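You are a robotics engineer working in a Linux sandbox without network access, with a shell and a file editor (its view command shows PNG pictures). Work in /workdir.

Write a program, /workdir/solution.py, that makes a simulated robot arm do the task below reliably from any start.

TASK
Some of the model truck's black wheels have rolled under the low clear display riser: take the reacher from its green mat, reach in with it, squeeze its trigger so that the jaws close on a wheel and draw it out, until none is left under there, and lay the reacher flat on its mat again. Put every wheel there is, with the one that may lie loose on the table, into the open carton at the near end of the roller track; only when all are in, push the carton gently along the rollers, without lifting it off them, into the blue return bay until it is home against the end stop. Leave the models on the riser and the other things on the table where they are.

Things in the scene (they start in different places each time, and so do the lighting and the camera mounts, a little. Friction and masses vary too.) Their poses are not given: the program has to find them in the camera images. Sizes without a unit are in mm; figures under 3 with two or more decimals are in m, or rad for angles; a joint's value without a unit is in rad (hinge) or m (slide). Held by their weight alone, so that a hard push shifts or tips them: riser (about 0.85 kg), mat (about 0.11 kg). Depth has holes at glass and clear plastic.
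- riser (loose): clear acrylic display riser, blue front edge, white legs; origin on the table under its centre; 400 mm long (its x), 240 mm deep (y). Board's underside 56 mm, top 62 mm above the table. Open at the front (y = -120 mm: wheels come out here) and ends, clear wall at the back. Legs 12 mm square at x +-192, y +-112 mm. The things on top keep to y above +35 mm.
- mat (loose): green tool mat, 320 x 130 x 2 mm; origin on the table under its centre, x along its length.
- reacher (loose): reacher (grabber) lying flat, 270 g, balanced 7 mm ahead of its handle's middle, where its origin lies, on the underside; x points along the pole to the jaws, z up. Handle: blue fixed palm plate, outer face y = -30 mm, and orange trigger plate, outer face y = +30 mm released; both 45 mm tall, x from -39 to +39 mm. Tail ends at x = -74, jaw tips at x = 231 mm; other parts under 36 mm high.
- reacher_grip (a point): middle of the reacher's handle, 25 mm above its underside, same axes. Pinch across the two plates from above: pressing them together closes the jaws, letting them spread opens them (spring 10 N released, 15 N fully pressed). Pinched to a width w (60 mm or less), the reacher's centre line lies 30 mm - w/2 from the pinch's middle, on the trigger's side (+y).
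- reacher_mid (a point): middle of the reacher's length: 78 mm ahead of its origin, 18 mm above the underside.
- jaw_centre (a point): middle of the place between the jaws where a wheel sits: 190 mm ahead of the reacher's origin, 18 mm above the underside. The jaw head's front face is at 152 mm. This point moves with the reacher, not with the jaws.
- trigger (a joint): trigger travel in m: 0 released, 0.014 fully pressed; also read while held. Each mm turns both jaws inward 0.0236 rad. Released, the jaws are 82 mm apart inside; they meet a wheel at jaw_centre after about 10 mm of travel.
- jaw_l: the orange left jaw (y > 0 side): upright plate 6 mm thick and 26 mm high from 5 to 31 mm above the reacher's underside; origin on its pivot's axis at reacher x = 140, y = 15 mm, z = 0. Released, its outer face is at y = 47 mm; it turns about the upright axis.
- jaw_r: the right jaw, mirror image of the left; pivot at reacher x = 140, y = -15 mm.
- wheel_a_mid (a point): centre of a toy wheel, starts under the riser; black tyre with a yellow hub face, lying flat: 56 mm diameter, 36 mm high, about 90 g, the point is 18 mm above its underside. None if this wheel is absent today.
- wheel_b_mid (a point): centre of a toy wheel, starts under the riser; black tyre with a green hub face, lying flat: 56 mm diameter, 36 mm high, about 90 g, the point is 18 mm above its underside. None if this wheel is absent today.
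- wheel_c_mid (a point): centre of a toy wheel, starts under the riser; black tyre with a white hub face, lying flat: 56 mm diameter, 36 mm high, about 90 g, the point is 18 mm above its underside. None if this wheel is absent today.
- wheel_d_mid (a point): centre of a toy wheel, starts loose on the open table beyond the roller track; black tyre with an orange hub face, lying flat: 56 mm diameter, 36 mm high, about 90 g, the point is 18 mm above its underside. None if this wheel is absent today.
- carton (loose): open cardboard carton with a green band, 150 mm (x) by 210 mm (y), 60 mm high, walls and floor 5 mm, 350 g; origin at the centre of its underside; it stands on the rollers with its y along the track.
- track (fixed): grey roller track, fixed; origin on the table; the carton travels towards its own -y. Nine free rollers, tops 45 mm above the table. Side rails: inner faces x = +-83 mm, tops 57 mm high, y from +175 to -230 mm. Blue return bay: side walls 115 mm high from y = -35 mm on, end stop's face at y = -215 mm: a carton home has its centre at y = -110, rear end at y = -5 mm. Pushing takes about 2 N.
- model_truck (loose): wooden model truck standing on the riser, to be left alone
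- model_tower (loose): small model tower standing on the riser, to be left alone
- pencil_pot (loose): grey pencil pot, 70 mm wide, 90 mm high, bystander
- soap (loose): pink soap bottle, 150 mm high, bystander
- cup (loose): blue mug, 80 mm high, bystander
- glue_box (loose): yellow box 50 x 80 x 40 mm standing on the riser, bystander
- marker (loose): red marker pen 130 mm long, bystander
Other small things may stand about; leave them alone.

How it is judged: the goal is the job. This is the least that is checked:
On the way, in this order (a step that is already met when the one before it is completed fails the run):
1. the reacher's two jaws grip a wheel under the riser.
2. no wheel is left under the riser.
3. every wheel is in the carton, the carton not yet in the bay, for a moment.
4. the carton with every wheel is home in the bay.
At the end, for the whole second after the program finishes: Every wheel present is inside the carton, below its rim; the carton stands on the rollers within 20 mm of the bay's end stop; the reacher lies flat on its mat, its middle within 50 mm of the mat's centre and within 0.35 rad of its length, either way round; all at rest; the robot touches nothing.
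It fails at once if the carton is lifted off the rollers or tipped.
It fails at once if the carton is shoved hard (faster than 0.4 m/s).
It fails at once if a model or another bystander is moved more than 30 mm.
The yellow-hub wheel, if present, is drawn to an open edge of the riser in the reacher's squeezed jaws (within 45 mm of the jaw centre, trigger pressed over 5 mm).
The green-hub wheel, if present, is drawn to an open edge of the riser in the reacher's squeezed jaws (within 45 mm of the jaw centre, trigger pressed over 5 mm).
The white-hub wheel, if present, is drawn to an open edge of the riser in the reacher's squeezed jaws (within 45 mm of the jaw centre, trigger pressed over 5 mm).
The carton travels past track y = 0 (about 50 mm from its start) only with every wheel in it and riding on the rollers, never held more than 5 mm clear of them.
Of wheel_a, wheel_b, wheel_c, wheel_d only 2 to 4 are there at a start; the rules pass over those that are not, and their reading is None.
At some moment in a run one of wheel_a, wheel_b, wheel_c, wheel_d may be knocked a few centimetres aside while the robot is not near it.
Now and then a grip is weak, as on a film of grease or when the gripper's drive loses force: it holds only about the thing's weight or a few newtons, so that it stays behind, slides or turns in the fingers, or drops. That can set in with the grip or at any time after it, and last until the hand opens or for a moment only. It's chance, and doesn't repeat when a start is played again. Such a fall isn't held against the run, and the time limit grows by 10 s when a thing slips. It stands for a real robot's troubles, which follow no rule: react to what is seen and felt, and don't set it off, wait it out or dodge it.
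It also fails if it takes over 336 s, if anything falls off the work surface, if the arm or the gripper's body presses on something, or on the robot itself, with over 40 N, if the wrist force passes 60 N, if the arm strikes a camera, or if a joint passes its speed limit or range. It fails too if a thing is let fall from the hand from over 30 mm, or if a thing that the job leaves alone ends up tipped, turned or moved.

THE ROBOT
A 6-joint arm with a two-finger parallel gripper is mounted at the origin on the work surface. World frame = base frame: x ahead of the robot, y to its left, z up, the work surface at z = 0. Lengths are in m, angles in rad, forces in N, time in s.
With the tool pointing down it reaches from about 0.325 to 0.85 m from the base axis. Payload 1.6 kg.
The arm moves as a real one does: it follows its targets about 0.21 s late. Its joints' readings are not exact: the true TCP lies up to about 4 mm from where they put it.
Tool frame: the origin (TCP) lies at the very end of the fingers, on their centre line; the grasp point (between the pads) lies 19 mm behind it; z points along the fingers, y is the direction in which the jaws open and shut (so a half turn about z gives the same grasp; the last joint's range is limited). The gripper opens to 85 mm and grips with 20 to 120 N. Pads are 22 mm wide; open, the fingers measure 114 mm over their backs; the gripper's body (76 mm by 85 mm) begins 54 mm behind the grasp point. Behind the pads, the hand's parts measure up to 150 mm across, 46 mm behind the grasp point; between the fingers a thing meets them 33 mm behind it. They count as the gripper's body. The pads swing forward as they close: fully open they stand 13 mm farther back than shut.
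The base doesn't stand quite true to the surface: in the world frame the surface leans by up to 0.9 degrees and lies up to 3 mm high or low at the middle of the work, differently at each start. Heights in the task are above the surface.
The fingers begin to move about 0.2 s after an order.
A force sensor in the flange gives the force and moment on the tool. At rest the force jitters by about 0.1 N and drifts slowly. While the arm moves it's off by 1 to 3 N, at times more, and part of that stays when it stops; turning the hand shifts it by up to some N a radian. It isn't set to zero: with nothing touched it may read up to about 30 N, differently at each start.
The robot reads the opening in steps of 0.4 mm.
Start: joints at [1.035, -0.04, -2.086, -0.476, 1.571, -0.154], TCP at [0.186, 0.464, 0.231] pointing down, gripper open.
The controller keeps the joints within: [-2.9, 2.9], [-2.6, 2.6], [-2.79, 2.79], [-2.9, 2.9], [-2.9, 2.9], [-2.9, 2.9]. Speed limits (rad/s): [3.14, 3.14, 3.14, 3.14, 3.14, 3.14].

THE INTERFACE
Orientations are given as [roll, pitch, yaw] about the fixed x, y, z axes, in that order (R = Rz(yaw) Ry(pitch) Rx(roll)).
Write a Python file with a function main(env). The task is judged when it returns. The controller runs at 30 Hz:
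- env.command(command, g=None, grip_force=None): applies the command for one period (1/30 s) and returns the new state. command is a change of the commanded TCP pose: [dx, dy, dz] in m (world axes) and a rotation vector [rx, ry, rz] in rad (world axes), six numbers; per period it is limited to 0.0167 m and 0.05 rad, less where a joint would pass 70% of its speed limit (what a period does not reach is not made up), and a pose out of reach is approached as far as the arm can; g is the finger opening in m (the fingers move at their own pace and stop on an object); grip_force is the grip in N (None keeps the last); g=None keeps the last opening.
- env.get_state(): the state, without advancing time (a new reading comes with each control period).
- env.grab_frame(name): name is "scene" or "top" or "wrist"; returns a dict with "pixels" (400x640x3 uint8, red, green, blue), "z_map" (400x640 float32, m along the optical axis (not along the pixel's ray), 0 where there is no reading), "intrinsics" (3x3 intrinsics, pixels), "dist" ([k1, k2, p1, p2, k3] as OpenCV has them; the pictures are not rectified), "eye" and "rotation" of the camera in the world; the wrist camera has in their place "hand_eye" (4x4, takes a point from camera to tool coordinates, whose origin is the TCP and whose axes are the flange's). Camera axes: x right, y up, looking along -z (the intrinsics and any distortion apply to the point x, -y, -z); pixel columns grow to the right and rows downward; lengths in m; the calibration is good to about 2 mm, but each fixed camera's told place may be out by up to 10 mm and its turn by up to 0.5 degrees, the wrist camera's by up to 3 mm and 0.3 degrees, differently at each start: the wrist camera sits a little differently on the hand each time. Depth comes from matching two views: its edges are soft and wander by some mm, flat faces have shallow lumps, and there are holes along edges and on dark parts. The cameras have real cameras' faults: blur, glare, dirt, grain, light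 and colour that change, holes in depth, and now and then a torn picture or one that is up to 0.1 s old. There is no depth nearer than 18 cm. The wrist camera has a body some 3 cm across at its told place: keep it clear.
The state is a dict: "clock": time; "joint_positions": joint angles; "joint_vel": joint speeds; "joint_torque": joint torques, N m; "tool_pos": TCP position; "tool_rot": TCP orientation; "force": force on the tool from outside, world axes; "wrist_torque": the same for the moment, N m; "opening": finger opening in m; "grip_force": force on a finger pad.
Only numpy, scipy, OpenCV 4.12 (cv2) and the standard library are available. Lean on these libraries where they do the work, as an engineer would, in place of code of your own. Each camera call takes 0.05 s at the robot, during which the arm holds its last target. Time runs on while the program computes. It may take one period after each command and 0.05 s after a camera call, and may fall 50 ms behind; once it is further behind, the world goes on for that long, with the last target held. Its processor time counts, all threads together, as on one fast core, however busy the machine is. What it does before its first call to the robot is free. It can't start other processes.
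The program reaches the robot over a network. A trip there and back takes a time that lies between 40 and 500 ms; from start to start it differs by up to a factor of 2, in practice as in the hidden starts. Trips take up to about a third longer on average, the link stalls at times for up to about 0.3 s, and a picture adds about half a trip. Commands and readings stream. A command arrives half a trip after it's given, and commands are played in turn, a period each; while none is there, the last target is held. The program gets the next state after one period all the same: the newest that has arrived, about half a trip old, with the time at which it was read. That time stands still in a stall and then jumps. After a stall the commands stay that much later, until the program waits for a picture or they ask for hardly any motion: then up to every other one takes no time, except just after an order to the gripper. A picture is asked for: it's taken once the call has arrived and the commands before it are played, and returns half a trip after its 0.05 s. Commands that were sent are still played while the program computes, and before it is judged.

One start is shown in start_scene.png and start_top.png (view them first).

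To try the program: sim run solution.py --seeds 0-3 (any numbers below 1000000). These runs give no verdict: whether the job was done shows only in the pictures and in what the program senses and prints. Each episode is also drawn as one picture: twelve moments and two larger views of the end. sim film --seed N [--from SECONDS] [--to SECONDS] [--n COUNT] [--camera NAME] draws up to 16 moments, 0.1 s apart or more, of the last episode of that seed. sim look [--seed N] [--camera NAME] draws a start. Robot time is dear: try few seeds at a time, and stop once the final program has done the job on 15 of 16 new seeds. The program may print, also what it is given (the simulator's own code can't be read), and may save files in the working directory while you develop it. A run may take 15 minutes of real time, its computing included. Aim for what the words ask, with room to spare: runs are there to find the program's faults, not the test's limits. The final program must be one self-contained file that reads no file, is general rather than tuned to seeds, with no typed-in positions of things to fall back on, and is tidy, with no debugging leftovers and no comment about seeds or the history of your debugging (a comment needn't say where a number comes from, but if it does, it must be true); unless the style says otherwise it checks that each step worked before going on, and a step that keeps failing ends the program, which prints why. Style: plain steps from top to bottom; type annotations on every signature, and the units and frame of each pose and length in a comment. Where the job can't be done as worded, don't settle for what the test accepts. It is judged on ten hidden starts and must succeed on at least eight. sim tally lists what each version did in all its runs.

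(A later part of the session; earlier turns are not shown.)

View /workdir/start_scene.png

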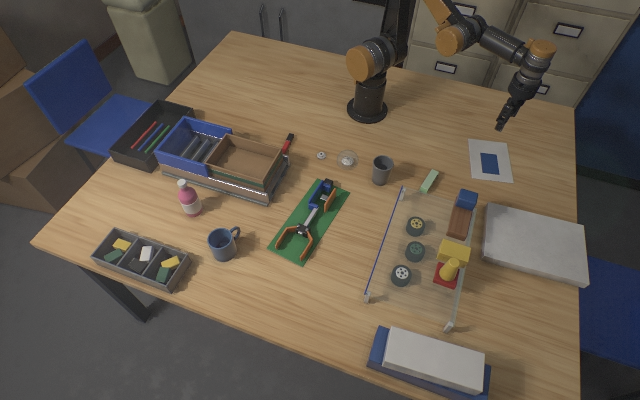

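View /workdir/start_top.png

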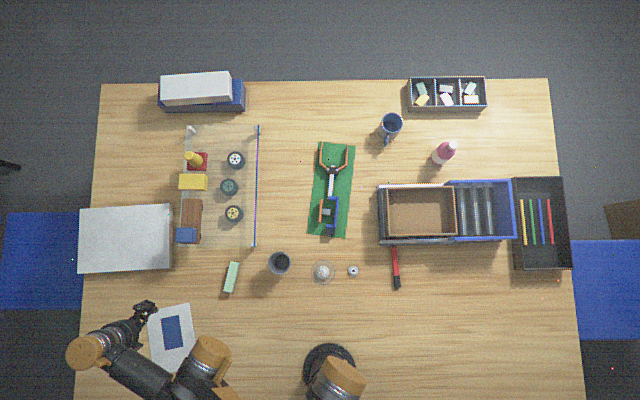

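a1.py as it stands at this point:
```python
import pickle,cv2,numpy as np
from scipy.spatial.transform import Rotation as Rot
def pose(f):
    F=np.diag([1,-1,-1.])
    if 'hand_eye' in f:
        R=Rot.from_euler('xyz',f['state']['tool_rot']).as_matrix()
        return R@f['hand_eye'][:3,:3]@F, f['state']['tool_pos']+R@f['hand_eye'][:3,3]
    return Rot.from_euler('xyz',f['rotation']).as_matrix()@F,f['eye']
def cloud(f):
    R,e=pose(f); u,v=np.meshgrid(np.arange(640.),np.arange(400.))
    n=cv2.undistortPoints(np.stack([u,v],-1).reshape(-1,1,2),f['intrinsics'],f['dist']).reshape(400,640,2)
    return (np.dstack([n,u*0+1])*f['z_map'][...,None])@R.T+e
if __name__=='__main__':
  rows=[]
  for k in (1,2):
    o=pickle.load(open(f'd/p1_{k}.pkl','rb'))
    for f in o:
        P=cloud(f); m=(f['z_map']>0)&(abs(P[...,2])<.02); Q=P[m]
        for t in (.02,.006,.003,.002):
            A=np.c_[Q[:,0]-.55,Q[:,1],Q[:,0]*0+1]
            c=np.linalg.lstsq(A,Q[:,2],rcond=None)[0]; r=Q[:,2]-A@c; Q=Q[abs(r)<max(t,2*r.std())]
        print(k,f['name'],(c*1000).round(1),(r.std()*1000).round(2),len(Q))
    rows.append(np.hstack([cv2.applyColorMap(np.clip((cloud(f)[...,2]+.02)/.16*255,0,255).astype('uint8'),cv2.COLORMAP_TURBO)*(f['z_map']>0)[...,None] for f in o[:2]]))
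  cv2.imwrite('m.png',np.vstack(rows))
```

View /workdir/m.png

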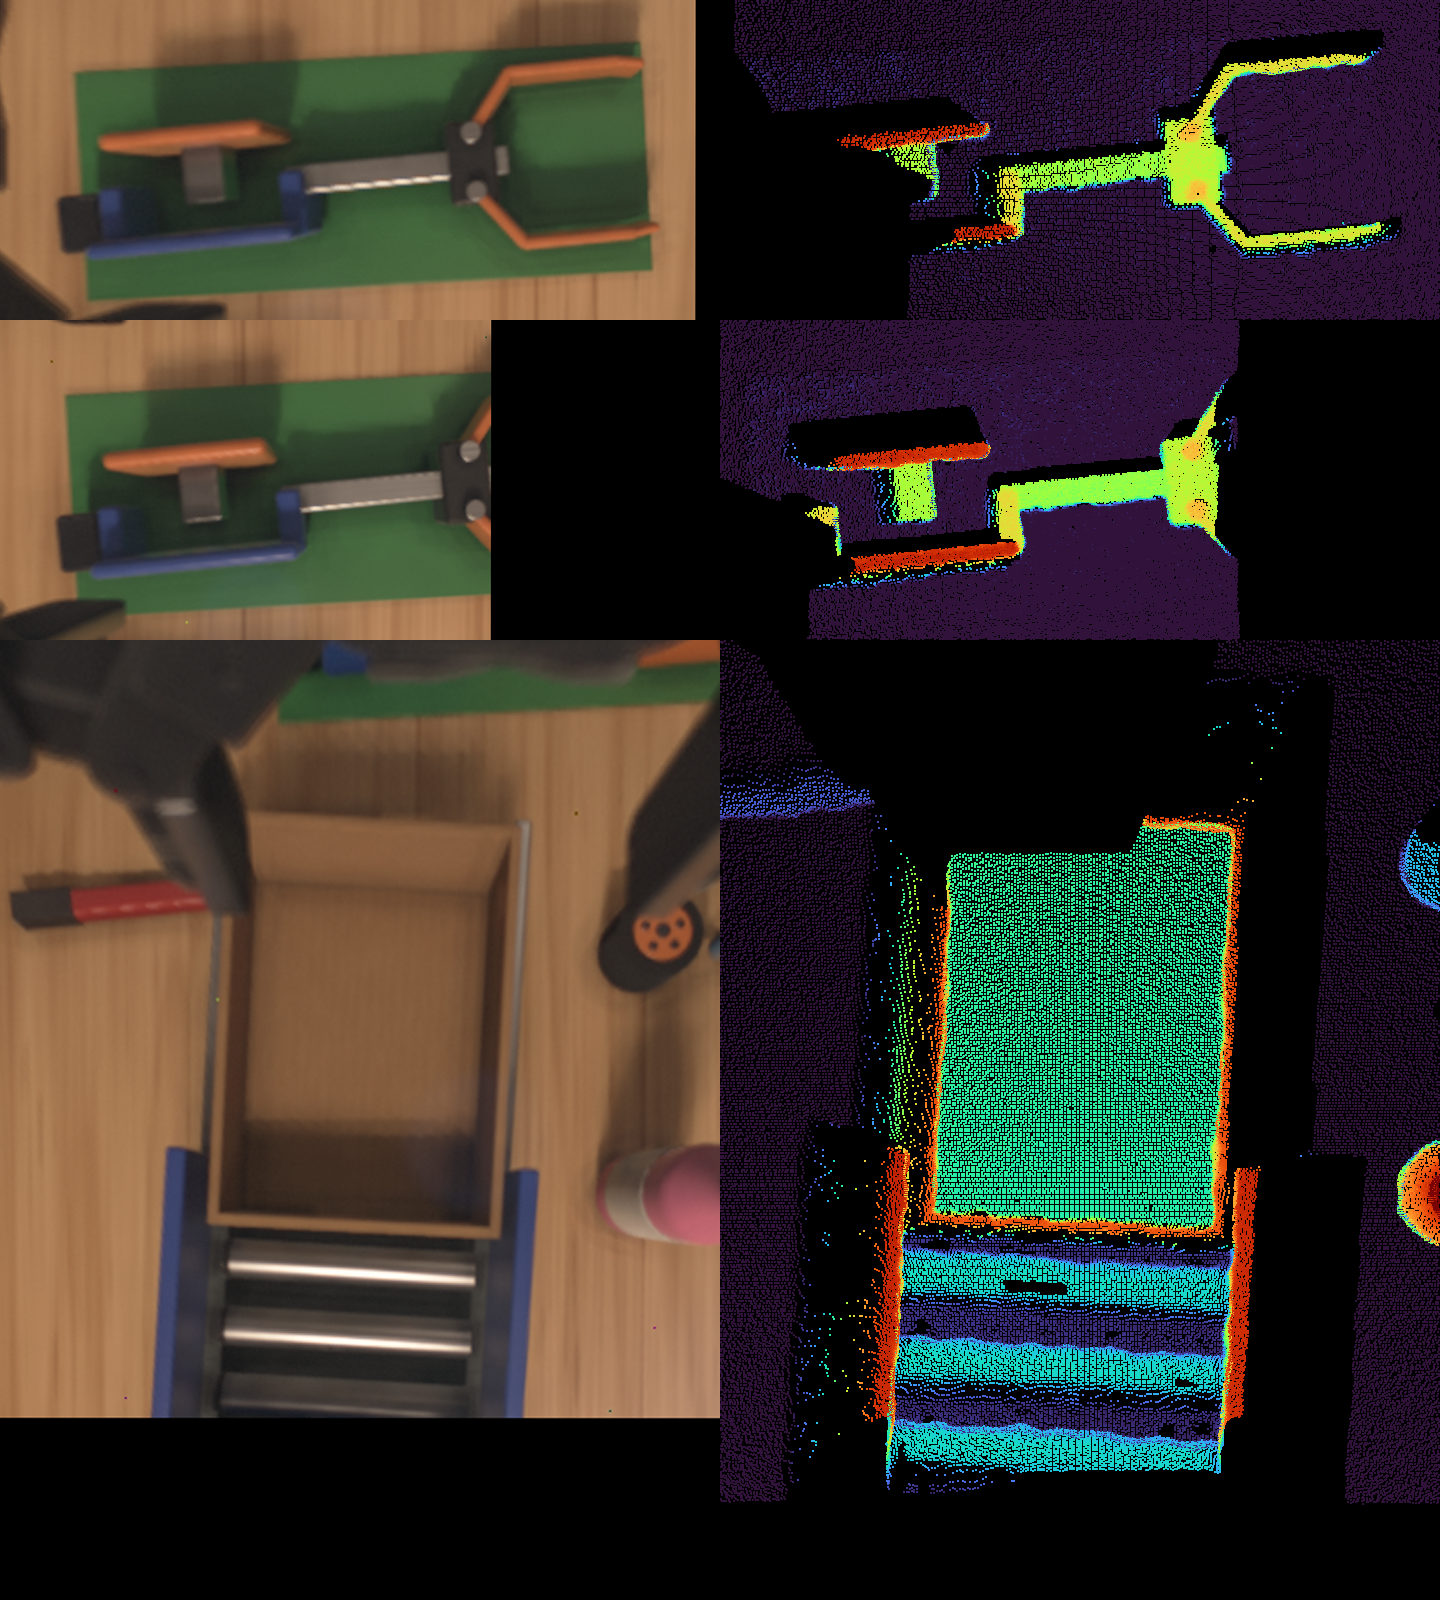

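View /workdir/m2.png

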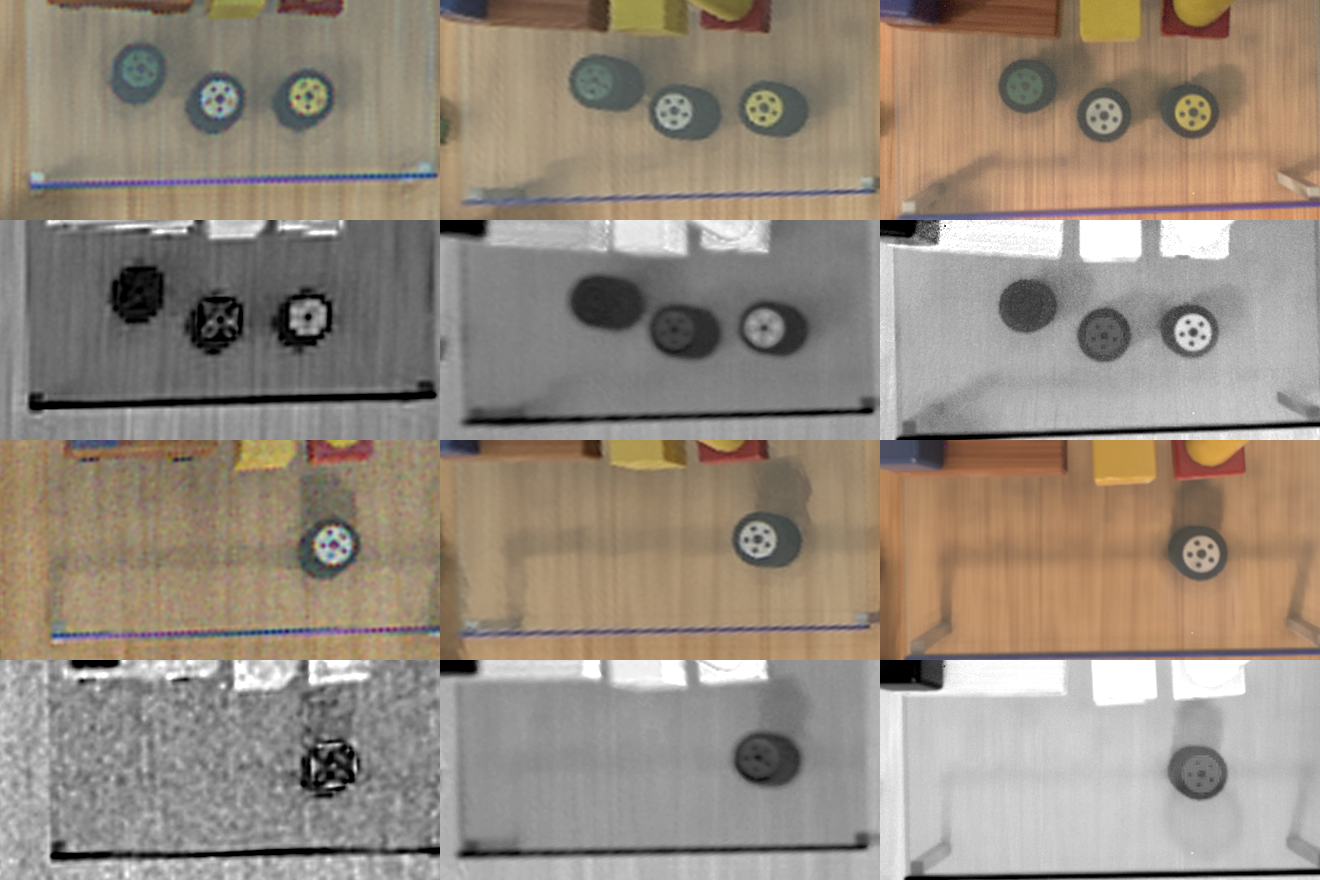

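```bash
cd /workdir; cat > part1.py <<'E'
"""Draw the wheels from under the riser with the reacher, box them, and push the carton home.

Units are m, rad, N and s throughout. Frames:
  table frame  world x and y, with z the height above the (slightly leaning) table;
  a Pose       [x, y, yaw] of a thing's own frame (as the task defines it) in the table frame;
  hand yaw     direction of the tool's x axis (the wrist camera's side) with the fingers down.
"""
from __future__ import annotations

from collections.abc import Callable, Sequence
from dataclasses import dataclass, field
from typing import Any

import cv2
import numpy as np
from scipy.ndimage import maximum_filter
from scipy.optimize import least_squares
from scipy.spatial.transform import Rotation

Array = np.ndarray
Pose = np.ndarray
State = dict[str, Any]

RATE = 30  # control periods per s

# Wheels (m).
WHEEL_RADIUS = 0.028
WHEEL_HEIGHT = 0.036
HUB_RADIUS = 0.018

# Riser (m, riser frame).
RISER_HALF = np.array([0.200, 0.120])
RISER_TOP = 0.062
FRONT_LEGS = np.array([[-0.192, -0.112], [0.192, -0.112]])

# Mat and reacher (m, reacher frame).
MAT_SIZE = np.array([0.320, 0.130])
MAT_TOP = 0.002
REACHER_MID = 0.078
JAW_CENTRE = 0.190
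JAW_TIP = 0.231
JAW_OUTSIDE = 0.047
REACHER_TAIL = -0.074
HANDLE_WIDTH = 0.060

# Carton (m, carton frame; heights above the table) and track (m, track frame).
CARTON_HALF = np.array([0.075, 0.105])
CARTON_WALL = 0.005
CARTON_FLOOR = 0.050
CARTON_RIM = 0.105
CARTON_HOME = -0.110

# Outlines seen from above: rows of [x0, y0, x1, y1] (m, each thing's own frame) along the
# middles of its plates, walls and bars.
EDGE_BARS = np.array([[-0.200, -0.120, 0.200, -0.120]])
REACHER_BARS = np.array([
    [-0.054, -0.0265, 0.052, -0.0265], [-0.039, 0.0265, 0.039, 0.0265],  # palm and trigger plates
    [0.000, -0.006, 0.000, 0.024], [0.049, -0.026, 0.049, 0.004],  # plunger, front of the handle
    [0.049, 0.000, 0.150, 0.000], [0.139, -0.018, 0.139, 0.018],  # pole, head
    [0.140, 0.015, 0.161, 0.044], [0.161, 0.044, 0.229, 0.044],  # left jaw
    [0.140, -0.015, 0.161, -0.044], [0.161, -0.044, 0.229, -0.044]])  # right jaw
CARTON_BARS = np.array([
    [-0.0725, -0.1025, 0.0725, -0.1025], [-0.0725, 0.1025, 0.0725, 0.1025],
    [-0.0725, -0.1025, -0.0725, 0.1025], [0.0725, -0.1025, 0.0725, 0.1025]])
BAY_BARS = np.array([
    [-0.087, -0.219, -0.087, -0.035], [0.087, -0.219, 0.087, -0.035], [-0.087, -0.219, 0.087, -0.219]])


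class Failure(Exception):
    """A step kept failing; the message says why."""


# ---------------------------------------------------------------------------- plane geometry

def wrap(angle: float, period: float = 2 * np.pi) -> float:
    """The angle (rad) brought to within half a period of zero."""
    return float((angle + period / 2) % period - period / 2)


def turn(yaw: float) -> Array:
    """2 x 2 rotation by yaw (rad)."""
    return np.array([[np.cos(yaw), -np.sin(yaw)], [np.sin(yaw), np.cos(yaw)]])


def to_table(pose: Pose, local: Array | Sequence[float]) -> Array:
    """x, y (m) in the pose's frame to x, y in the table frame."""
    return np.asarray(local)[..., :2] @ turn(pose[2]).T + pose[:2]


def to_local(pose: Pose, points: Array) -> Array:
    """x, y (m) in the table frame to x, y in the pose's frame."""
    return (points[..., :2] - pose[:2]) @ turn(pose[2])


def shifted(pose: Pose, x: float, y: float = 0.0) -> Pose:
    """The pose moved by x, y (m) along its own axes."""
    return np.r_[to_table(pose, [x, y]), pose[2]]


def apart(a: Array, b: Array) -> Array:
    """Horizontal distance (m) between points of one frame."""
    return np.linalg.norm(a[..., :2] - b[..., :2], axis=-1)


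def bar_distance(points: Array, bars: Array) -> Array:
    """Distance (m) of each x, y point from the nearest bar, both in one frame."""
    start, along = bars[:, :2], bars[:, 2:] - bars[:, :2]
    offset = points[:, None] - start
    share = np.clip((offset * along).sum(-1) / (along ** 2).sum(-1), 0, 1)
    return np.linalg.norm(offset - share[..., None] * along, axis=-1).min(1)


def thinned(points: Array, cell: float) -> Array:
    """One of the points for each occupied square or cube of the given size (m)."""
    index = np.floor(points / cell).astype(np.int64) + 4096
    return points[np.unique(index @ 8192 ** np.arange(points.shape[1]), return_index=True)[1]]


def fit_outline(points: Array, bars: Array, guess: Pose, shift: float, swing: float,
                cell: float = 0.003) -> tuple[Pose, float]:
    """Lay an outline over points (m, table frame), up to shift (m) and swing (rad) from a guess.

    Returns its pose and the share of the outline that has points on it; cell (m) is the
    resolution of the search.
    """
    ends = bars.reshape(-1, 2)
    radius = np.linalg.norm(ends, axis=1).max()
    half = int(radius / cell) + 6
    full = half + int(shift / cell)
    points = thinned(points[apart(points, guess) < full * cell * 1.4, :2], cell / 2)
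    index = np.round((points - guess[:2]) / cell).astype(int) + full
    index = index[((index >= 0) & (index <= 2 * full)).all(1)]
    seen = np.zeros((2 * full + 1, 2 * full + 1), np.float32)
    seen[index[:, 1], index[:, 0]] = 1

    best, pose = -np.inf, guess
    for yaw in guess[2] + np.linspace(-swing, swing, 2 * int(swing * radius / cell / 2) + 3):
        drawn = np.zeros((2 * half + 1, 2 * half + 1), np.float32)
        lines = np.round(ends @ turn(yaw).T / cell + half).astype(np.int32).reshape(-1, 2, 2)
        cv2.polylines(drawn, list(lines), False, 1.0)
        kernel = cv2.GaussianBlur(drawn, (0, 0), 1.2) - 0.7 * cv2.GaussianBlur(drawn, (0, 0), 4.0)
        _, score, _, at = cv2.minMaxLoc(cv2.matchTemplate(seen, kernel / drawn.sum(), cv2.TM_CCORR))
        if score > best:
            best, pose = score, np.r_[guess[:2] + (np.array(at) + half - full) * cell, yaw]

    near = points[bar_distance(to_local(pose, points), bars) < 4 * cell]
    if len(near) < 20:
        return pose, 0.0
    pose = least_squares(lambda p: bar_distance(to_local(p, near), bars), pose, loss="soft_l1",
                         f_scale=cell, x_scale=[1, 1, 1 / radius], max_nfev=25).x
    probes = to_table(pose, np.vstack([
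        np.linspace(bar[:2], bar[2:], int(apart(bar[:2], bar[2:]) / 0.005) + 1) for bar in bars]))
    return pose, float((apart(probes[:, None], near).min(1) < 1.7 * cell).mean())


def fit_plane(points: Array) -> tuple[Array, Array]:
    """The table among world points (m): [a, b, c] of z = a x + b y + c, and the points on it."""
    points = points[np.abs(points[:, 2]) < 0.030]
    if len(points) < 200:
        raise Failure("a camera does not see the table")
    rows = np.c_[points[:, :2], np.ones(len(points))]
    plane = np.array([0.0, 0.0, np.median(points[:, 2])])
    for band in (0.015, 0.008, 0.005, 0.004):
        on = np.abs(points[:, 2] - rows @ plane) < band
        plane = np.linalg.lstsq(rows[on], points[on, 2], rcond=None)[0]
    return plane, points[on]


# ---------------------------------------------------------------------------- pictures

def camera_rays(frame: dict[str, Any]) -> Array:
    """Each pixel's ray with unit depth, camera frame with x right, y down, z ahead."""
    rows, columns = frame["z_map"].shape
    pixels = np.stack(np.meshgrid(np.arange(columns), np.arange(rows)), -1).astype(np.float32)
    flat = cv2.undistortPoints(pixels.reshape(-1, 1, 2), frame["intrinsics"], frame["dist"])
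    return np.dstack([flat.reshape(rows, columns, 2), np.ones((rows, columns), np.float32)])


def blueness(colour: Array) -> Array:
    """How much bluer than the table a colour is (the table's colour is 1, 1, 1)."""
    return np.log((colour[..., 2] + 0.05) / (np.maximum(colour[..., 0], colour[..., 1]) + 0.05))


def greenness(colour: Array) -> Array:
    """How much greener than the table a colour is (the table's colour is 1, 1, 1)."""
    return np.log((colour[..., 1] + 0.03) / (np.sqrt(colour[..., 0] * colour[..., 2]) + 0.03))


class Shot:
    """A picture placed in the table frame, with its colours divided by the table's."""

    def __init__(self, frame: dict[str, Any], rays: Array, axes: Array, eye: Array) -> None:
        """axes and eye (m) are the camera's told turn and place in the world."""
        self.intrinsics, self.distortion = frame["intrinsics"], frame["dist"]
        self.axes, self.eye = axes @ np.diag([1.0, -1.0, -1.0]), eye
        self.has_depth = frame["z_map"] > 0
        world = (rays * frame["z_map"][..., None])[self.has_depth] @ self.axes.T + eye
        self.plane, self.table_points = fit_plane(world[::23])  # world frame
        self.points = np.c_[world[:, :2], world[:, 2] - self.table_z(world)]  # table frame
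        pixels = cv2.GaussianBlur(frame["pixels"].astype(np.float32), (0, 0), 0.7)
        wood = np.median(pixels[self.has_depth][np.abs(self.points[:, 2]) < 0.004][::11], axis=0)
        self.colour = pixels / np.maximum(wood, 1.0)
        self.point_colour = self.colour[self.has_depth]

    def table_z(self, points: Array) -> Array:
        """World z (m) of the table under the points."""
        return points[..., :2] @ self.plane[:2] + self.plane[2]

    def sample(self, xy: Array, height: float, image: Array | None = None) -> Array:
        """The picture's values at a grid of table x, y and one height (m); NaN out of view."""
        seen = (np.dstack([xy, self.table_z(xy) + height]) - self.eye) @ self.axes
        x, y = seen[..., 0] / seen[..., 2], seen[..., 1] / seen[..., 2]
        k1, k2, p1, p2, k3 = self.distortion
        r2 = np.minimum(x * x + y * y, 2.5)
        radial = 1 + r2 * (k1 + r2 * (k2 + r2 * k3))
        u = self.intrinsics[0, 0] * (x * radial + 2 * p1 * x * y + p2 * (r2 + 2 * x * x))
        v = self.intrinsics[1, 1] * (y * radial + 2 * p2 * x * y + p1 * (r2 + 2 * y * y))
        return cv2.remap(self.colour if image is None else image,
                         (u + self.intrinsics[0, 2]).astype(np.float32),
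                         (v + self.intrinsics[1, 2]).astype(np.float32),
                         cv2.INTER_LINEAR, borderValue=(np.nan,) * 3)

    def between(self, low: float, high: float) -> Array:
        """Which depth points lie between two heights (m)."""
        return (self.points[:, 2] > low) & (self.points[:, 2] < high)


def grid(pose: Pose, half: Array | Sequence[float], cell: float) -> Array:
    """Table x, y (m) of a grid over +-half (m) of the pose's frame; its columns run along x."""
    x, y = (np.arange(-round(h / cell), round(h / cell) + 1) * cell for h in half)
    return to_table(pose, np.stack(np.meshgrid(x, y), -1))


# ---------------------------------------------------------------------------- finding things

# The part of the table that the arm can reach ahead of it (m, table frame).
WORK_AREA = np.array([0.55, 0.0, 0.0])
WORK_HALF = (0.33, 0.66)


def find_rectangle(mask: Array, xy: Array, size: Array) -> Pose | None:
    """Pose, with x along its length, of a blob in a grid's mask with about that size (m)."""
    contours, _ = cv2.findContours(mask, cv2.RETR_EXTERNAL, cv2.CHAIN_APPROX_SIMPLE)
    for contour in sorted(contours, key=cv2.contourArea, reverse=True)[:4]:
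        centre, sides, degrees = cv2.minAreaRect(xy[contour[:, 0, 1], contour[:, 0, 0]].astype(np.float32))
        if np.abs(np.array([max(sides), min(sides)]) / size - 1).max() < 0.2:
            return np.r_[centre, wrap(np.radians(degrees) + (sides[0] < sides[1]) * np.pi / 2, np.pi)]
    return None


def find_mat(shot: Shot, area: Pose, half: Sequence[float]) -> Pose | None:
    """The green mat, within +-half (m) of the area's frame."""
    xy = grid(area, half, 0.003)
    green = (greenness(shot.sample(xy, MAT_TOP)) > 0.22).astype(np.uint8)
    green = cv2.morphologyEx(green, cv2.MORPH_OPEN, np.ones((3, 3), np.uint8))
    return find_rectangle(cv2.morphologyEx(green, cv2.MORPH_CLOSE, np.ones((13, 13), np.uint8)), xy, MAT_SIZE)


def fit_riser(shot: Shot, guess: Pose) -> tuple[Pose, float]:
    """The riser's pose from its blue front edge, and the share of the edge that was seen."""
    xy = grid(shifted(guess, 0, -RISER_HALF[1]), (0.25, 0.05), 0.0015)
    blue = cv2.blur(np.nan_to_num(blueness(shot.sample(xy, RISER_TOP - 0.003))), (7, 1))
    ridge = cv2.morphologyEx(blue, cv2.MORPH_TOPHAT, np.ones((13, 1), np.uint8))
    return fit_outline(xy[ridge > max(0.12, 0.5 * np.median(ridge.max(0)))], EDGE_BARS, guess, 0.04, 0.12)


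def find_riser(shot: Shot) -> Pose | None:
    """The riser in a fixed camera's picture: the hole it makes in depth, with one blue edge."""
    xy = grid(WORK_AREA, WORK_HALF, 0.004)
    hole = (shot.sample(xy, RISER_TOP, shot.has_depth.astype(np.float32)) < 0.5).astype(np.uint8)
    board = find_rectangle(cv2.morphologyEx(hole, cv2.MORPH_OPEN, np.ones((5, 5), np.uint8)), xy, 2 * RISER_HALF)
    if board is None:
        return None
    pose, share = max((fit_riser(shot, board + [0, 0, yaw]) for yaw in (0, np.pi)), key=lambda fit: fit[1])
    return pose if share > 0.6 else None


def find_track(shot: Shot, guess: Pose, shift: float, swing: float, cell: float) -> Pose | None:
    """The track's pose from its blue bay; the search's range is as for fit_outline."""
    walls = shot.points[shot.between(0.080, 0.135) & (blueness(shot.point_colour) > 0.7)]
    pose, share = fit_outline(walls, BAY_BARS, guess, shift, swing, cell)
    return pose if share > 0.6 else None


def find_carton(shot: Shot, track: Pose) -> Pose | None:
    """The carton's pose from the upper part of its walls, anywhere along the track."""
    walls = shot.points[shot.between(0.090, 0.112) & (blueness(shot.point_colour) < 0.4)]
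    pose, share = fit_outline(walls[np.abs(to_local(track, walls)[:, 0]) < 0.085], CARTON_BARS, track, 0.14, 0.08)
    return pose if share > 0.5 else None


def find_reacher(shot: Shot, guess: Pose, swing: float) -> Pose | None:
    """The reacher lying near a guess; the part of it under the riser gives no depth."""
    pose, share = fit_outline(shot.points[shot.between(0.020, 0.056)], REACHER_BARS, guess, 0.10, swing)
    palm = shot.between(0.020, 0.070) & (blueness(shot.point_colour) > 0.6)
    on_palm = bar_distance(to_local(pose, shot.points[palm]), REACHER_BARS[:1]) < 0.006
    return pose if share > 0.35 and on_palm.sum() > 50 else None


def band(distance: Array, inner: float, outer: float) -> Array:
    """Averaging kernel over the cells whose distance lies between inner and outer (m)."""
    inside = ((distance > inner) & (distance < outer)).astype(np.float32)
    return inside / inside.sum()


def fit_wheel(shot: Shot, guess: Array, top: float) -> Array | None:
    """Table x, y (m) of a wheel near a guess with its upper face at height top (m), or None."""
    cell = 0.001
    xy = grid(np.r_[guess, 0.0], (0.085, 0.085), cell)
    colour = np.nan_to_num(shot.sample(xy, top), nan=1.0)
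    # On the plane of its upper face, the tyre's side shows as a smear towards the camera.
    smear = (shot.eye[:2] - guess) * (WHEEL_HEIGHT - 0.004) / (shot.eye[2] - top + WHEEL_HEIGHT)
    around = grid(np.zeros(3), (0.067, 0.067), cell)
    radius = np.linalg.norm(around, axis=-1)
    outline = bar_distance(around.reshape(-1, 2), np.r_[0, 0, smear + 1e-6][None]).reshape(radius.shape)
    rim = band(outline, WHEEL_RADIUS, WHEEL_RADIUS + 0.004) - band(outline, WHEEL_RADIUS - 0.004, WHEEL_RADIUS)
    hub = band(radius, HUB_RADIUS - 0.004, HUB_RADIUS) - band(radius, HUB_RADIUS, HUB_RADIUS + 0.004)
    light = np.log(colour + 0.1)
    score = (cv2.matchTemplate(light[..., 0], rim, cv2.TM_CCORR)
             + cv2.matchTemplate(light.mean(-1), hub, cv2.TM_CCORR))
    column, row = cv2.minMaxLoc(score)[3]
    colour = colour[row:row + len(radius), column:column + len(radius)]

    tyre = colour[(radius > 0.021) & (radius < 0.025)]
    outside = np.median(colour[(outline > 0.031) & (outline < 0.036), 0])
    darkness = np.percentile(tyre[:, 0], 80) / outside
    greyness = np.log((np.median(tyre[:, 2]) + 0.02) / (np.median(tyre[:, 0]) + 0.02))
    face = (colour[radius < 0.016].mean(0) / tyre.mean(0)).max()
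    centre = xy[row + len(radius) // 2, column + len(radius) // 2]
    DBG.append((centre, top, darkness, greyness, face, score.max()))
    return centre if darkness < 0.75 and greyness > 0.1 and face > 1.1 and score.max() > 0.2 else None


def find_wheels(shot: Shot, area: Pose, half: Array | Sequence[float], riser: Pose,
                tops: Sequence[float] = (WHEEL_HEIGHT,)) -> list[Array]:
    """Wheels within +-half (m) of the area's frame whose upper faces are near one of the tops.

    Each is [x, y, height of its upper face] (m, table frame). Depth must bear the height out,
    except under the riser, where there is none.
    """
    cell = 0.003
    xy = grid(area, np.add(half, 0.02), cell)
    radius = np.linalg.norm(grid(np.zeros(3), (0.045, 0.045), cell), axis=-1)
    kernel = band(radius, 0.032, 0.044) - band(radius, 0.019, 0.027)
    raised = shot.points[shot.points[:, 2] > 0.012]
    wheels: list[Array] = []
    for top in tops:
        score = cv2.filter2D(np.log(np.nan_to_num(shot.sample(xy, top)[..., 0], nan=1.0) + 0.1), -1, kernel)
        peaks = (score == maximum_filter(score, 11)) & (score > 0.12)
        level = raised[np.abs(raised[:, 2] - top) < 0.014]
        for guess in xy[peaks][np.argsort(-score[peaks])]:
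            covered = bool((np.abs(to_local(riser, guess)) < RISER_HALF + 0.02).all()) and top == WHEEL_HEIGHT
            if not covered and (apart(level, guess) < 0.025).sum() < 20:
                continue
            centre = fit_wheel(shot, guess, top)
            if centre is None or (np.abs(to_local(area, centre)) > half).any():
                continue
            heights = shot.points[apart(shot.points, centre) < 0.016, 2]
            height = top if covered or len(heights) < 10 else float(np.median(heights))
            if abs(height - top) < 0.014 and all(apart(centre, other) > 0.035 for other in wheels):
                wheels.append(np.r_[centre, height])
    return wheels
E
cat > t1.py <<'E'
import pickle,time,sys
exec(open('part1.py').read()); DBG=[]
np.set_printoptions(precision=4,suppress=True,linewidth=200)
from a1 import pose as _p
def mk(f):
    R,e=_p(f); return Shot(f,camera_rays(f),R@np.diag([1,-1,-1.]),e)
def dbg():
    for d in DBG: print('      ',d[0],d[1],np.round(d[2:],2))
    DBG.clear()
if __name__=='__main__':
 for k in (1,2):
  o=pickle.load(open(f'd/p1_{k}.pkl','rb')); t=time.time(); S=[mk(f) for f in o]; print('shots',time.time()-t)
  for s in S[:2]:
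    t=time.time()
    r=find_riser(s); m=find_mat(s,WORK_AREA,WORK_HALF); tr=find_track(s,WORK_AREA,0.55,np.pi,0.008)
    print('riser',r,'mat',m,'track',tr,time.time()-t);t=time.time()
    print(find_wheels(s,WORK_AREA,WORK_HALF,r),time.time()-t); dbg()
  for i in (2,3,4): print(i,fit_riser(S[i],r),find_wheels(S[i],shifted(r,0,-.04),(.2,.08),r)); dbg()
  for i in (5,6,7):
    t=time.time();print(i,find_reacher(S[i],shifted(m,-.078),.4),find_mat(S[i],m,(.25,.2)),time.time()-t)
  for i in (5,8,9):
    t=time.time();q=find_track(S[i],tr,.04,.15,.003);print(i,q,find_carton(S[i],tr if q is None else q),find_wheels(S[i],np.array([.65,-.22,0]),(.08,.08),r),time.time()-t);dbg()
E
OMP_NUM_THREADS=1 python3 t1.py
```

```text
shots 1.4086928367614746
riser [0.5931 0.3649 0.0261] mat [ 0.5806 -0.0104 -0.1244] track [ 0.4754 -0.3303 -0.0144] 0.35950565338134766
[array([ 0.634 , -0.216 ,  0.0379]), array([0.509, 0.36 , 0.036]), array([0.588, 0.331, 0.036]), array([0.677, 0.334, 0.036])] 1.3868777751922607
       [ 0.798 -0.242] 0.036 [0.69 0.97 0.84 0.22]
       [ 0.634 -0.216] 0.036 [0.56 0.19 2.52 0.64]
       [0.327 0.177] 0.036 [0.68 0.48 0.79 0.17]
       [ 0.913 -0.372] 0.036 [0.98 0.48 1.   0.13]
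       [0.45  0.477] 0.036 [0.64 0.96 1.06 0.17]
       [ 0.909 -0.293] 0.036 [0.88 0.41 0.99 0.12]
       [0.509 0.36 ] 0.036 [0.64 0.51 1.25 0.25]
       [0.588 0.331] 0.036 [0.65 0.49 1.66 0.43]
       [ 0.886 -0.437] 0.036 [0.74 0.39 1.1  0.12]
       [ 0.323 -0.617] 0.036 [1.05 0.13 1.   0.15]
       [ 0.538 -0.179] 0.036 [1.   0.31 0.94 0.13]
       [0.677 0.334] 0.036 [0.67 0.45 1.76 0.4 ]
       [ 0.846 -0.356] 0.036 [0.92 0.43 1.16 0.17]
       [ 0.918 -0.493] 0.036 [0.95 0.51 1.21 0.14]
       [ 0.886 -0.374] 0.036 [1.51 0.44 0.96 0.12]
       [ 0.885 -0.437] 0.036 [0.74 0.38 1.09 0.12]
       [ 0.87  -0.493] 0.036 [1.19 0.27 1.74 0.18]
       [ 0.422 -0.177] 0.036 [0.94 0.31 1.09 0.19]
       [ 0.445 -0.028] 0.036 [0.89 0.49 1.03 0.11]
       [0.473 0.   ] 0.036 [0.95 0.44 1.12 0.13]
       [ 0.411 -0.578] 0.036 [1.1  0.7  1.31 0.12]
       [0.841 0.396] 0.036 [0.89 0.68 1.02 0.06]
       [0.856 0.309] 0.036 [0.75 0.69 1.14 0.07]
       [ 0.554 -0.006] 0.036 [1.04 0.58 1.33 0.12]
       [ 0.594 -0.231] 0.036 [ 0.97 -0.01  1.03  0.08]
       [ 0.413 -0.554] 0.036 [0.78 0.76 0.98 0.08]
       [0.844 0.35 ] 0.036 [0.89 0.67 1.08 0.06]
       [ 0.529 -0.558] 0.036 [0.75 1.08 1.04 0.1 ]
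       [0.853 0.537] 0.036 [1.19 0.6  1.01 0.06]
       [ 0.504 -0.036] 0.036 [0.99 0.5  1.16 0.16]
       [0.637 0.02 ] 0.036 [0.94 0.43 1.14 0.17]
       [ 0.505 -0.036] 0.036 [0.99 0.5  1.17 0.16]
       [ 0.832 -0.516] 0.036 [1.   0.19 1.16 0.11]
       [ 0.878 -0.551] 0.036 [ 1.03 -0.01  1.16  0.12]
       [ 0.489 -0.557] 0.036 [0.88 1.   1.03 0.08]
       [ 0.467 -0.587] 0.036 [1.12 0.92 1.31 0.11]
       [ 0.481 -0.469] 0.036 [1.1  0.43 1.48 0.16]
       [ 0.418 -0.419] 0.036 [1.12 0.27 1.22 0.14]
       [ 0.438 -0.376] 0.036 [ 0.88 -0.16  1.02  0.12]
       [ 0.418 -0.467] 0.036 [0.89 0.3  1.28 0.12]
       [ 0.441 -0.229] 0.036 [ 0.89 -0.09  1.04  0.13]
       [ 0.833 -0.441] 0.036 [1.26 0.25 1.19 0.08]
       [ 0.56  -0.582] 0.036 [1.15 0.93 1.47 0.13]
       [ 0.918 -0.493] 0.036 [0.96 0.51 1.21 0.14]
       [ 0.557 -0.437] 0.036 [0.94 0.85 1.06 0.08]
       [ 0.438 -0.42 ] 0.036 [1.21 0.16 1.22 0.1 ]
       [ 0.53  -0.421] 0.036 [1.21 0.36 1.26 0.1 ]
       [0.516 0.012] 0.036 [1.66 0.39 1.72 0.19]
       [ 0.416 -0.374] 0.036 [ 0.98 -0.02  1.12  0.15]
       [0.631 0.315] 0.036 [1.14 0.27 1.12 0.07]
       [0.316 0.311] 0.036 [0.93 0.09 1.42 0.16]
       [ 0.42  -0.202] 0.036 [1.   0.07 1.22 0.23]
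       [ 0.419 -0.229] 0.036 [ 0.98 -0.06  1.1   0.18]
       [ 0.859 -0.309] 0.036 [1.28 0.15 1.22 0.07]
       [ 0.417 -0.511] 0.036 [0.9  0.47 1.24 0.09]
       [0.849 0.585] 0.036 [1.   0.08 1.09 0.08]
       [ 0.483 -0.512] 0.036 [1.16 0.7  1.43 0.11]
       [0.416 0.22 ] 0.036 [0.95 0.05 1.04 0.05]
       [ 0.652 -0.175] 0.036 [1.14 0.   1.08 0.1 ]
       [ 0.53  -0.473] 0.036 [0.97 0.52 1.36 0.14]
riser [0.6032 0.3536 0.028 ] mat None track None 0.3080418109893799
[array([ 0.644, -0.232,  0.035]), array([0.518, 0.35 , 0.036]), array([0.688, 0.324, 0.036]), array([0.597, 0.32 , 0.036])] 0.8781688213348389
       [ 0.766 -0.272] 0.036 [0.49 0.85 0.96 0.23]
       [0.37 0.45] 0.036 [0.62 0.94 1.08 0.22]
       [ 0.872 -0.372] 0.036 [0.64 0.4  1.03 0.13]
       [ 0.469 -0.024] 0.036 [1.18 0.56 1.16 0.17]
       [ 0.885 -0.513] 0.036 [1.87 0.37 1.73 0.15]
       [ 0.644 -0.232] 0.036 [0.63 0.21 2.02 0.54]
       [ 0.565 -0.022] 0.036 [0.72 0.64 1.18 0.14]
       [ 0.309 -0.648] 0.036 [1.65 0.38 0.85 0.08]
       [ 0.871 -0.313] 0.036 [0.8  0.22 1.07 0.15]
       [ 0.886 -0.477] 0.036 [1.62 0.39 1.42 0.12]
       [0.518 0.35 ] 0.036 [0.66 0.46 1.18 0.26]
       [ 0.416 -0.193] 0.036 [0.75 0.35 1.2  0.2 ]
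       [ 0.885 -0.471] 0.036 [1.52 0.42 1.26 0.1 ]
       [ 0.598 -0.627] 0.036 [0.76 0.14 1.03 0.04]
       [ 0.792 -0.234] 0.036 [0.76 0.33 1.07 0.14]
       [0.497 0.436] 0.036 [ 0.82 -0.06  1.1   0.12]
       [0.555 0.016] 0.036 [0.85 0.38 1.09 0.09]
       [0.688 0.324] 0.036 [0.73 0.39 1.61 0.41]
       [0.353 0.159] 0.036 [0.74 0.21 0.99 0.07]
       [ 0.46  -0.585] 0.036 [0.99 0.98 1.03 0.06]
       [0.597 0.32 ] 0.036 [0.75 0.45 1.53 0.41]
       [0.869 0.59 ] 0.036 [0.99 0.04 1.16 0.08]
       [ 0.653 -0.061] 0.036 [1.04 0.41 1.17 0.14]
       [ 0.511 -0.194] 0.036 [0.96 0.29 1.11 0.12]
       [ 0.73  -0.006] 0.036 [1.05 0.25 1.19 0.16]
       [0.644 0.324] 0.036 [0.97 0.31 1.   0.05]
       [0.652 0.428] 0.036 [ 0.91 -0.18  1.23  0.12]
       [ 0.507 -0.195] 0.036 [0.97 0.26 1.1  0.13]
       [ 0.834 -0.516] 0.036 [1.04 0.01 1.22 0.14]
       [0.728 0.345] 0.036 [0.96 0.23 1.   0.04]
       [ 0.456 -0.482] 0.036 [0.92 0.47 1.31 0.1 ]
       [ 0.412 -0.497] 0.036 [0.97 0.52 1.09 0.1 ]
       [ 0.493 -0.484] 0.036 [1.34 0.56 1.59 0.12]
       [ 0.574 -0.19 ] 0.036 [0.99 0.27 1.35 0.16]
       [ 0.446 -0.186] 0.036 [1.12 0.22 1.32 0.11]
       [ 0.493 -0.44 ] 0.036 [ 1.45 -0.04  1.27  0.09]
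       [ 0.562 -0.143] 0.036 [1.07 0.06 1.15 0.07]
2 (array([0.6008, 0.3479, 0.0301]), 1.0) [array([0.5144, 0.3442, 0.036 ]), array([0.5932, 0.3144, 0.036 ]), array([0.6832, 0.3178, 0.036 ])]
       [0.5144 0.3442] 0.036 [0.56 0.59 1.32 0.38]
       [0.5932 0.3144] 0.036 [0.57 0.59 1.84 0.68]
       [0.6832 0.3178] 0.036 [0.63 0.55 1.96 0.59]
       [0.6805 0.4271] 0.036 [ 1.19 -0.25  1.61  0.2 ]
       [0.6389 0.3255] 0.036 [0.98 0.34 1.02 0.1 ]
       [0.4287 0.2068] 0.036 [0.95 0.22 1.09 0.07]
       [0.7985 0.2457] 0.036 [1.02 0.27 1.1  0.1 ]
       [0.6966 0.3587] 0.036 [1.11 0.26 1.08 0.06]
3 (array([0.601 , 0.3482, 0.0296]), 0.9012345679012346) [array([0.5932, 0.3154, 0.036 ]), array([0.5154, 0.3452, 0.036 ]), array([0.6832, 0.3188, 0.036 ])]
       [0.5932 0.3154] 0.036 [0.52 0.59 1.88 0.74]
       [0.5154 0.3452] 0.036 [0.54 0.6  1.32 0.4 ]
       [0.6832 0.3188] 0.036 [0.6  0.55 2.   0.64]
       [0.4406 0.2184] 0.036 [0.96 0.39 1.28 0.21]
       [0.4961 0.2124] 0.036 [1.16 0.13 1.24 0.17]
       [0.6896 0.4264] 0.036 [ 1.14 -0.41  1.48  0.19]
       [0.6388 0.3295] 0.036 [0.89 0.32 1.   0.11]
       [0.7665 0.2424] 0.036 [1.08 0.33 1.2  0.16]
       [0.5643 0.3514] 0.036 [1.13 0.37 1.06 0.08]
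       [0.6736 0.2142] 0.036 [1.03 0.34 1.01 0.09]
       [0.4336 0.2115] 0.036 [1.04 0.22 1.28 0.21]
4 (array([0.5983, 0.3519, 0.0302]), 0.7160493827160493) [array([0.5942, 0.3184, 0.036 ]), array([0.5144, 0.3473, 0.036 ])]
       [0.4369 0.3808] 0.036 [1.09 0.28 1.25 0.11]
       [0.5942 0.3184] 0.036 [0.53 0.64 1.94 0.71]
       [0.5144 0.3473] 0.036 [0.53 0.64 1.32 0.37]
       [0.6832 0.3216] 0.036 [1.41 0.6  1.37 0.43]
       [0.4309 0.2288] 0.036 [1.08 0.4  1.21 0.18]
       [0.642  0.3386] 0.036 [1.   0.36 1.   0.1 ]
       [0.6862 0.2764] 0.036 [1.15 0.19 1.06 0.1 ]
       [0.6719 0.3944] 0.036 [1.05 0.27 1.21 0.13]
       [0.5564 0.3564] 0.036 [0.88 0.35 1.01 0.07]
Traceback (most recent call last):
  File "/workdir/t1.py", line 20, in <module>
    t=time.time();print(i,find_reacher(S[i],shifted(m,-.078),.4),find_mat(S[i],m,(.25,.2)),time.time()-t)
                                            ~~~~~~~^^^^^^^^^
  File "<string>", line 97, in shifted
  File "<string>", line 87, in to_table
TypeError: 'NoneType' object is not subscriptable
```

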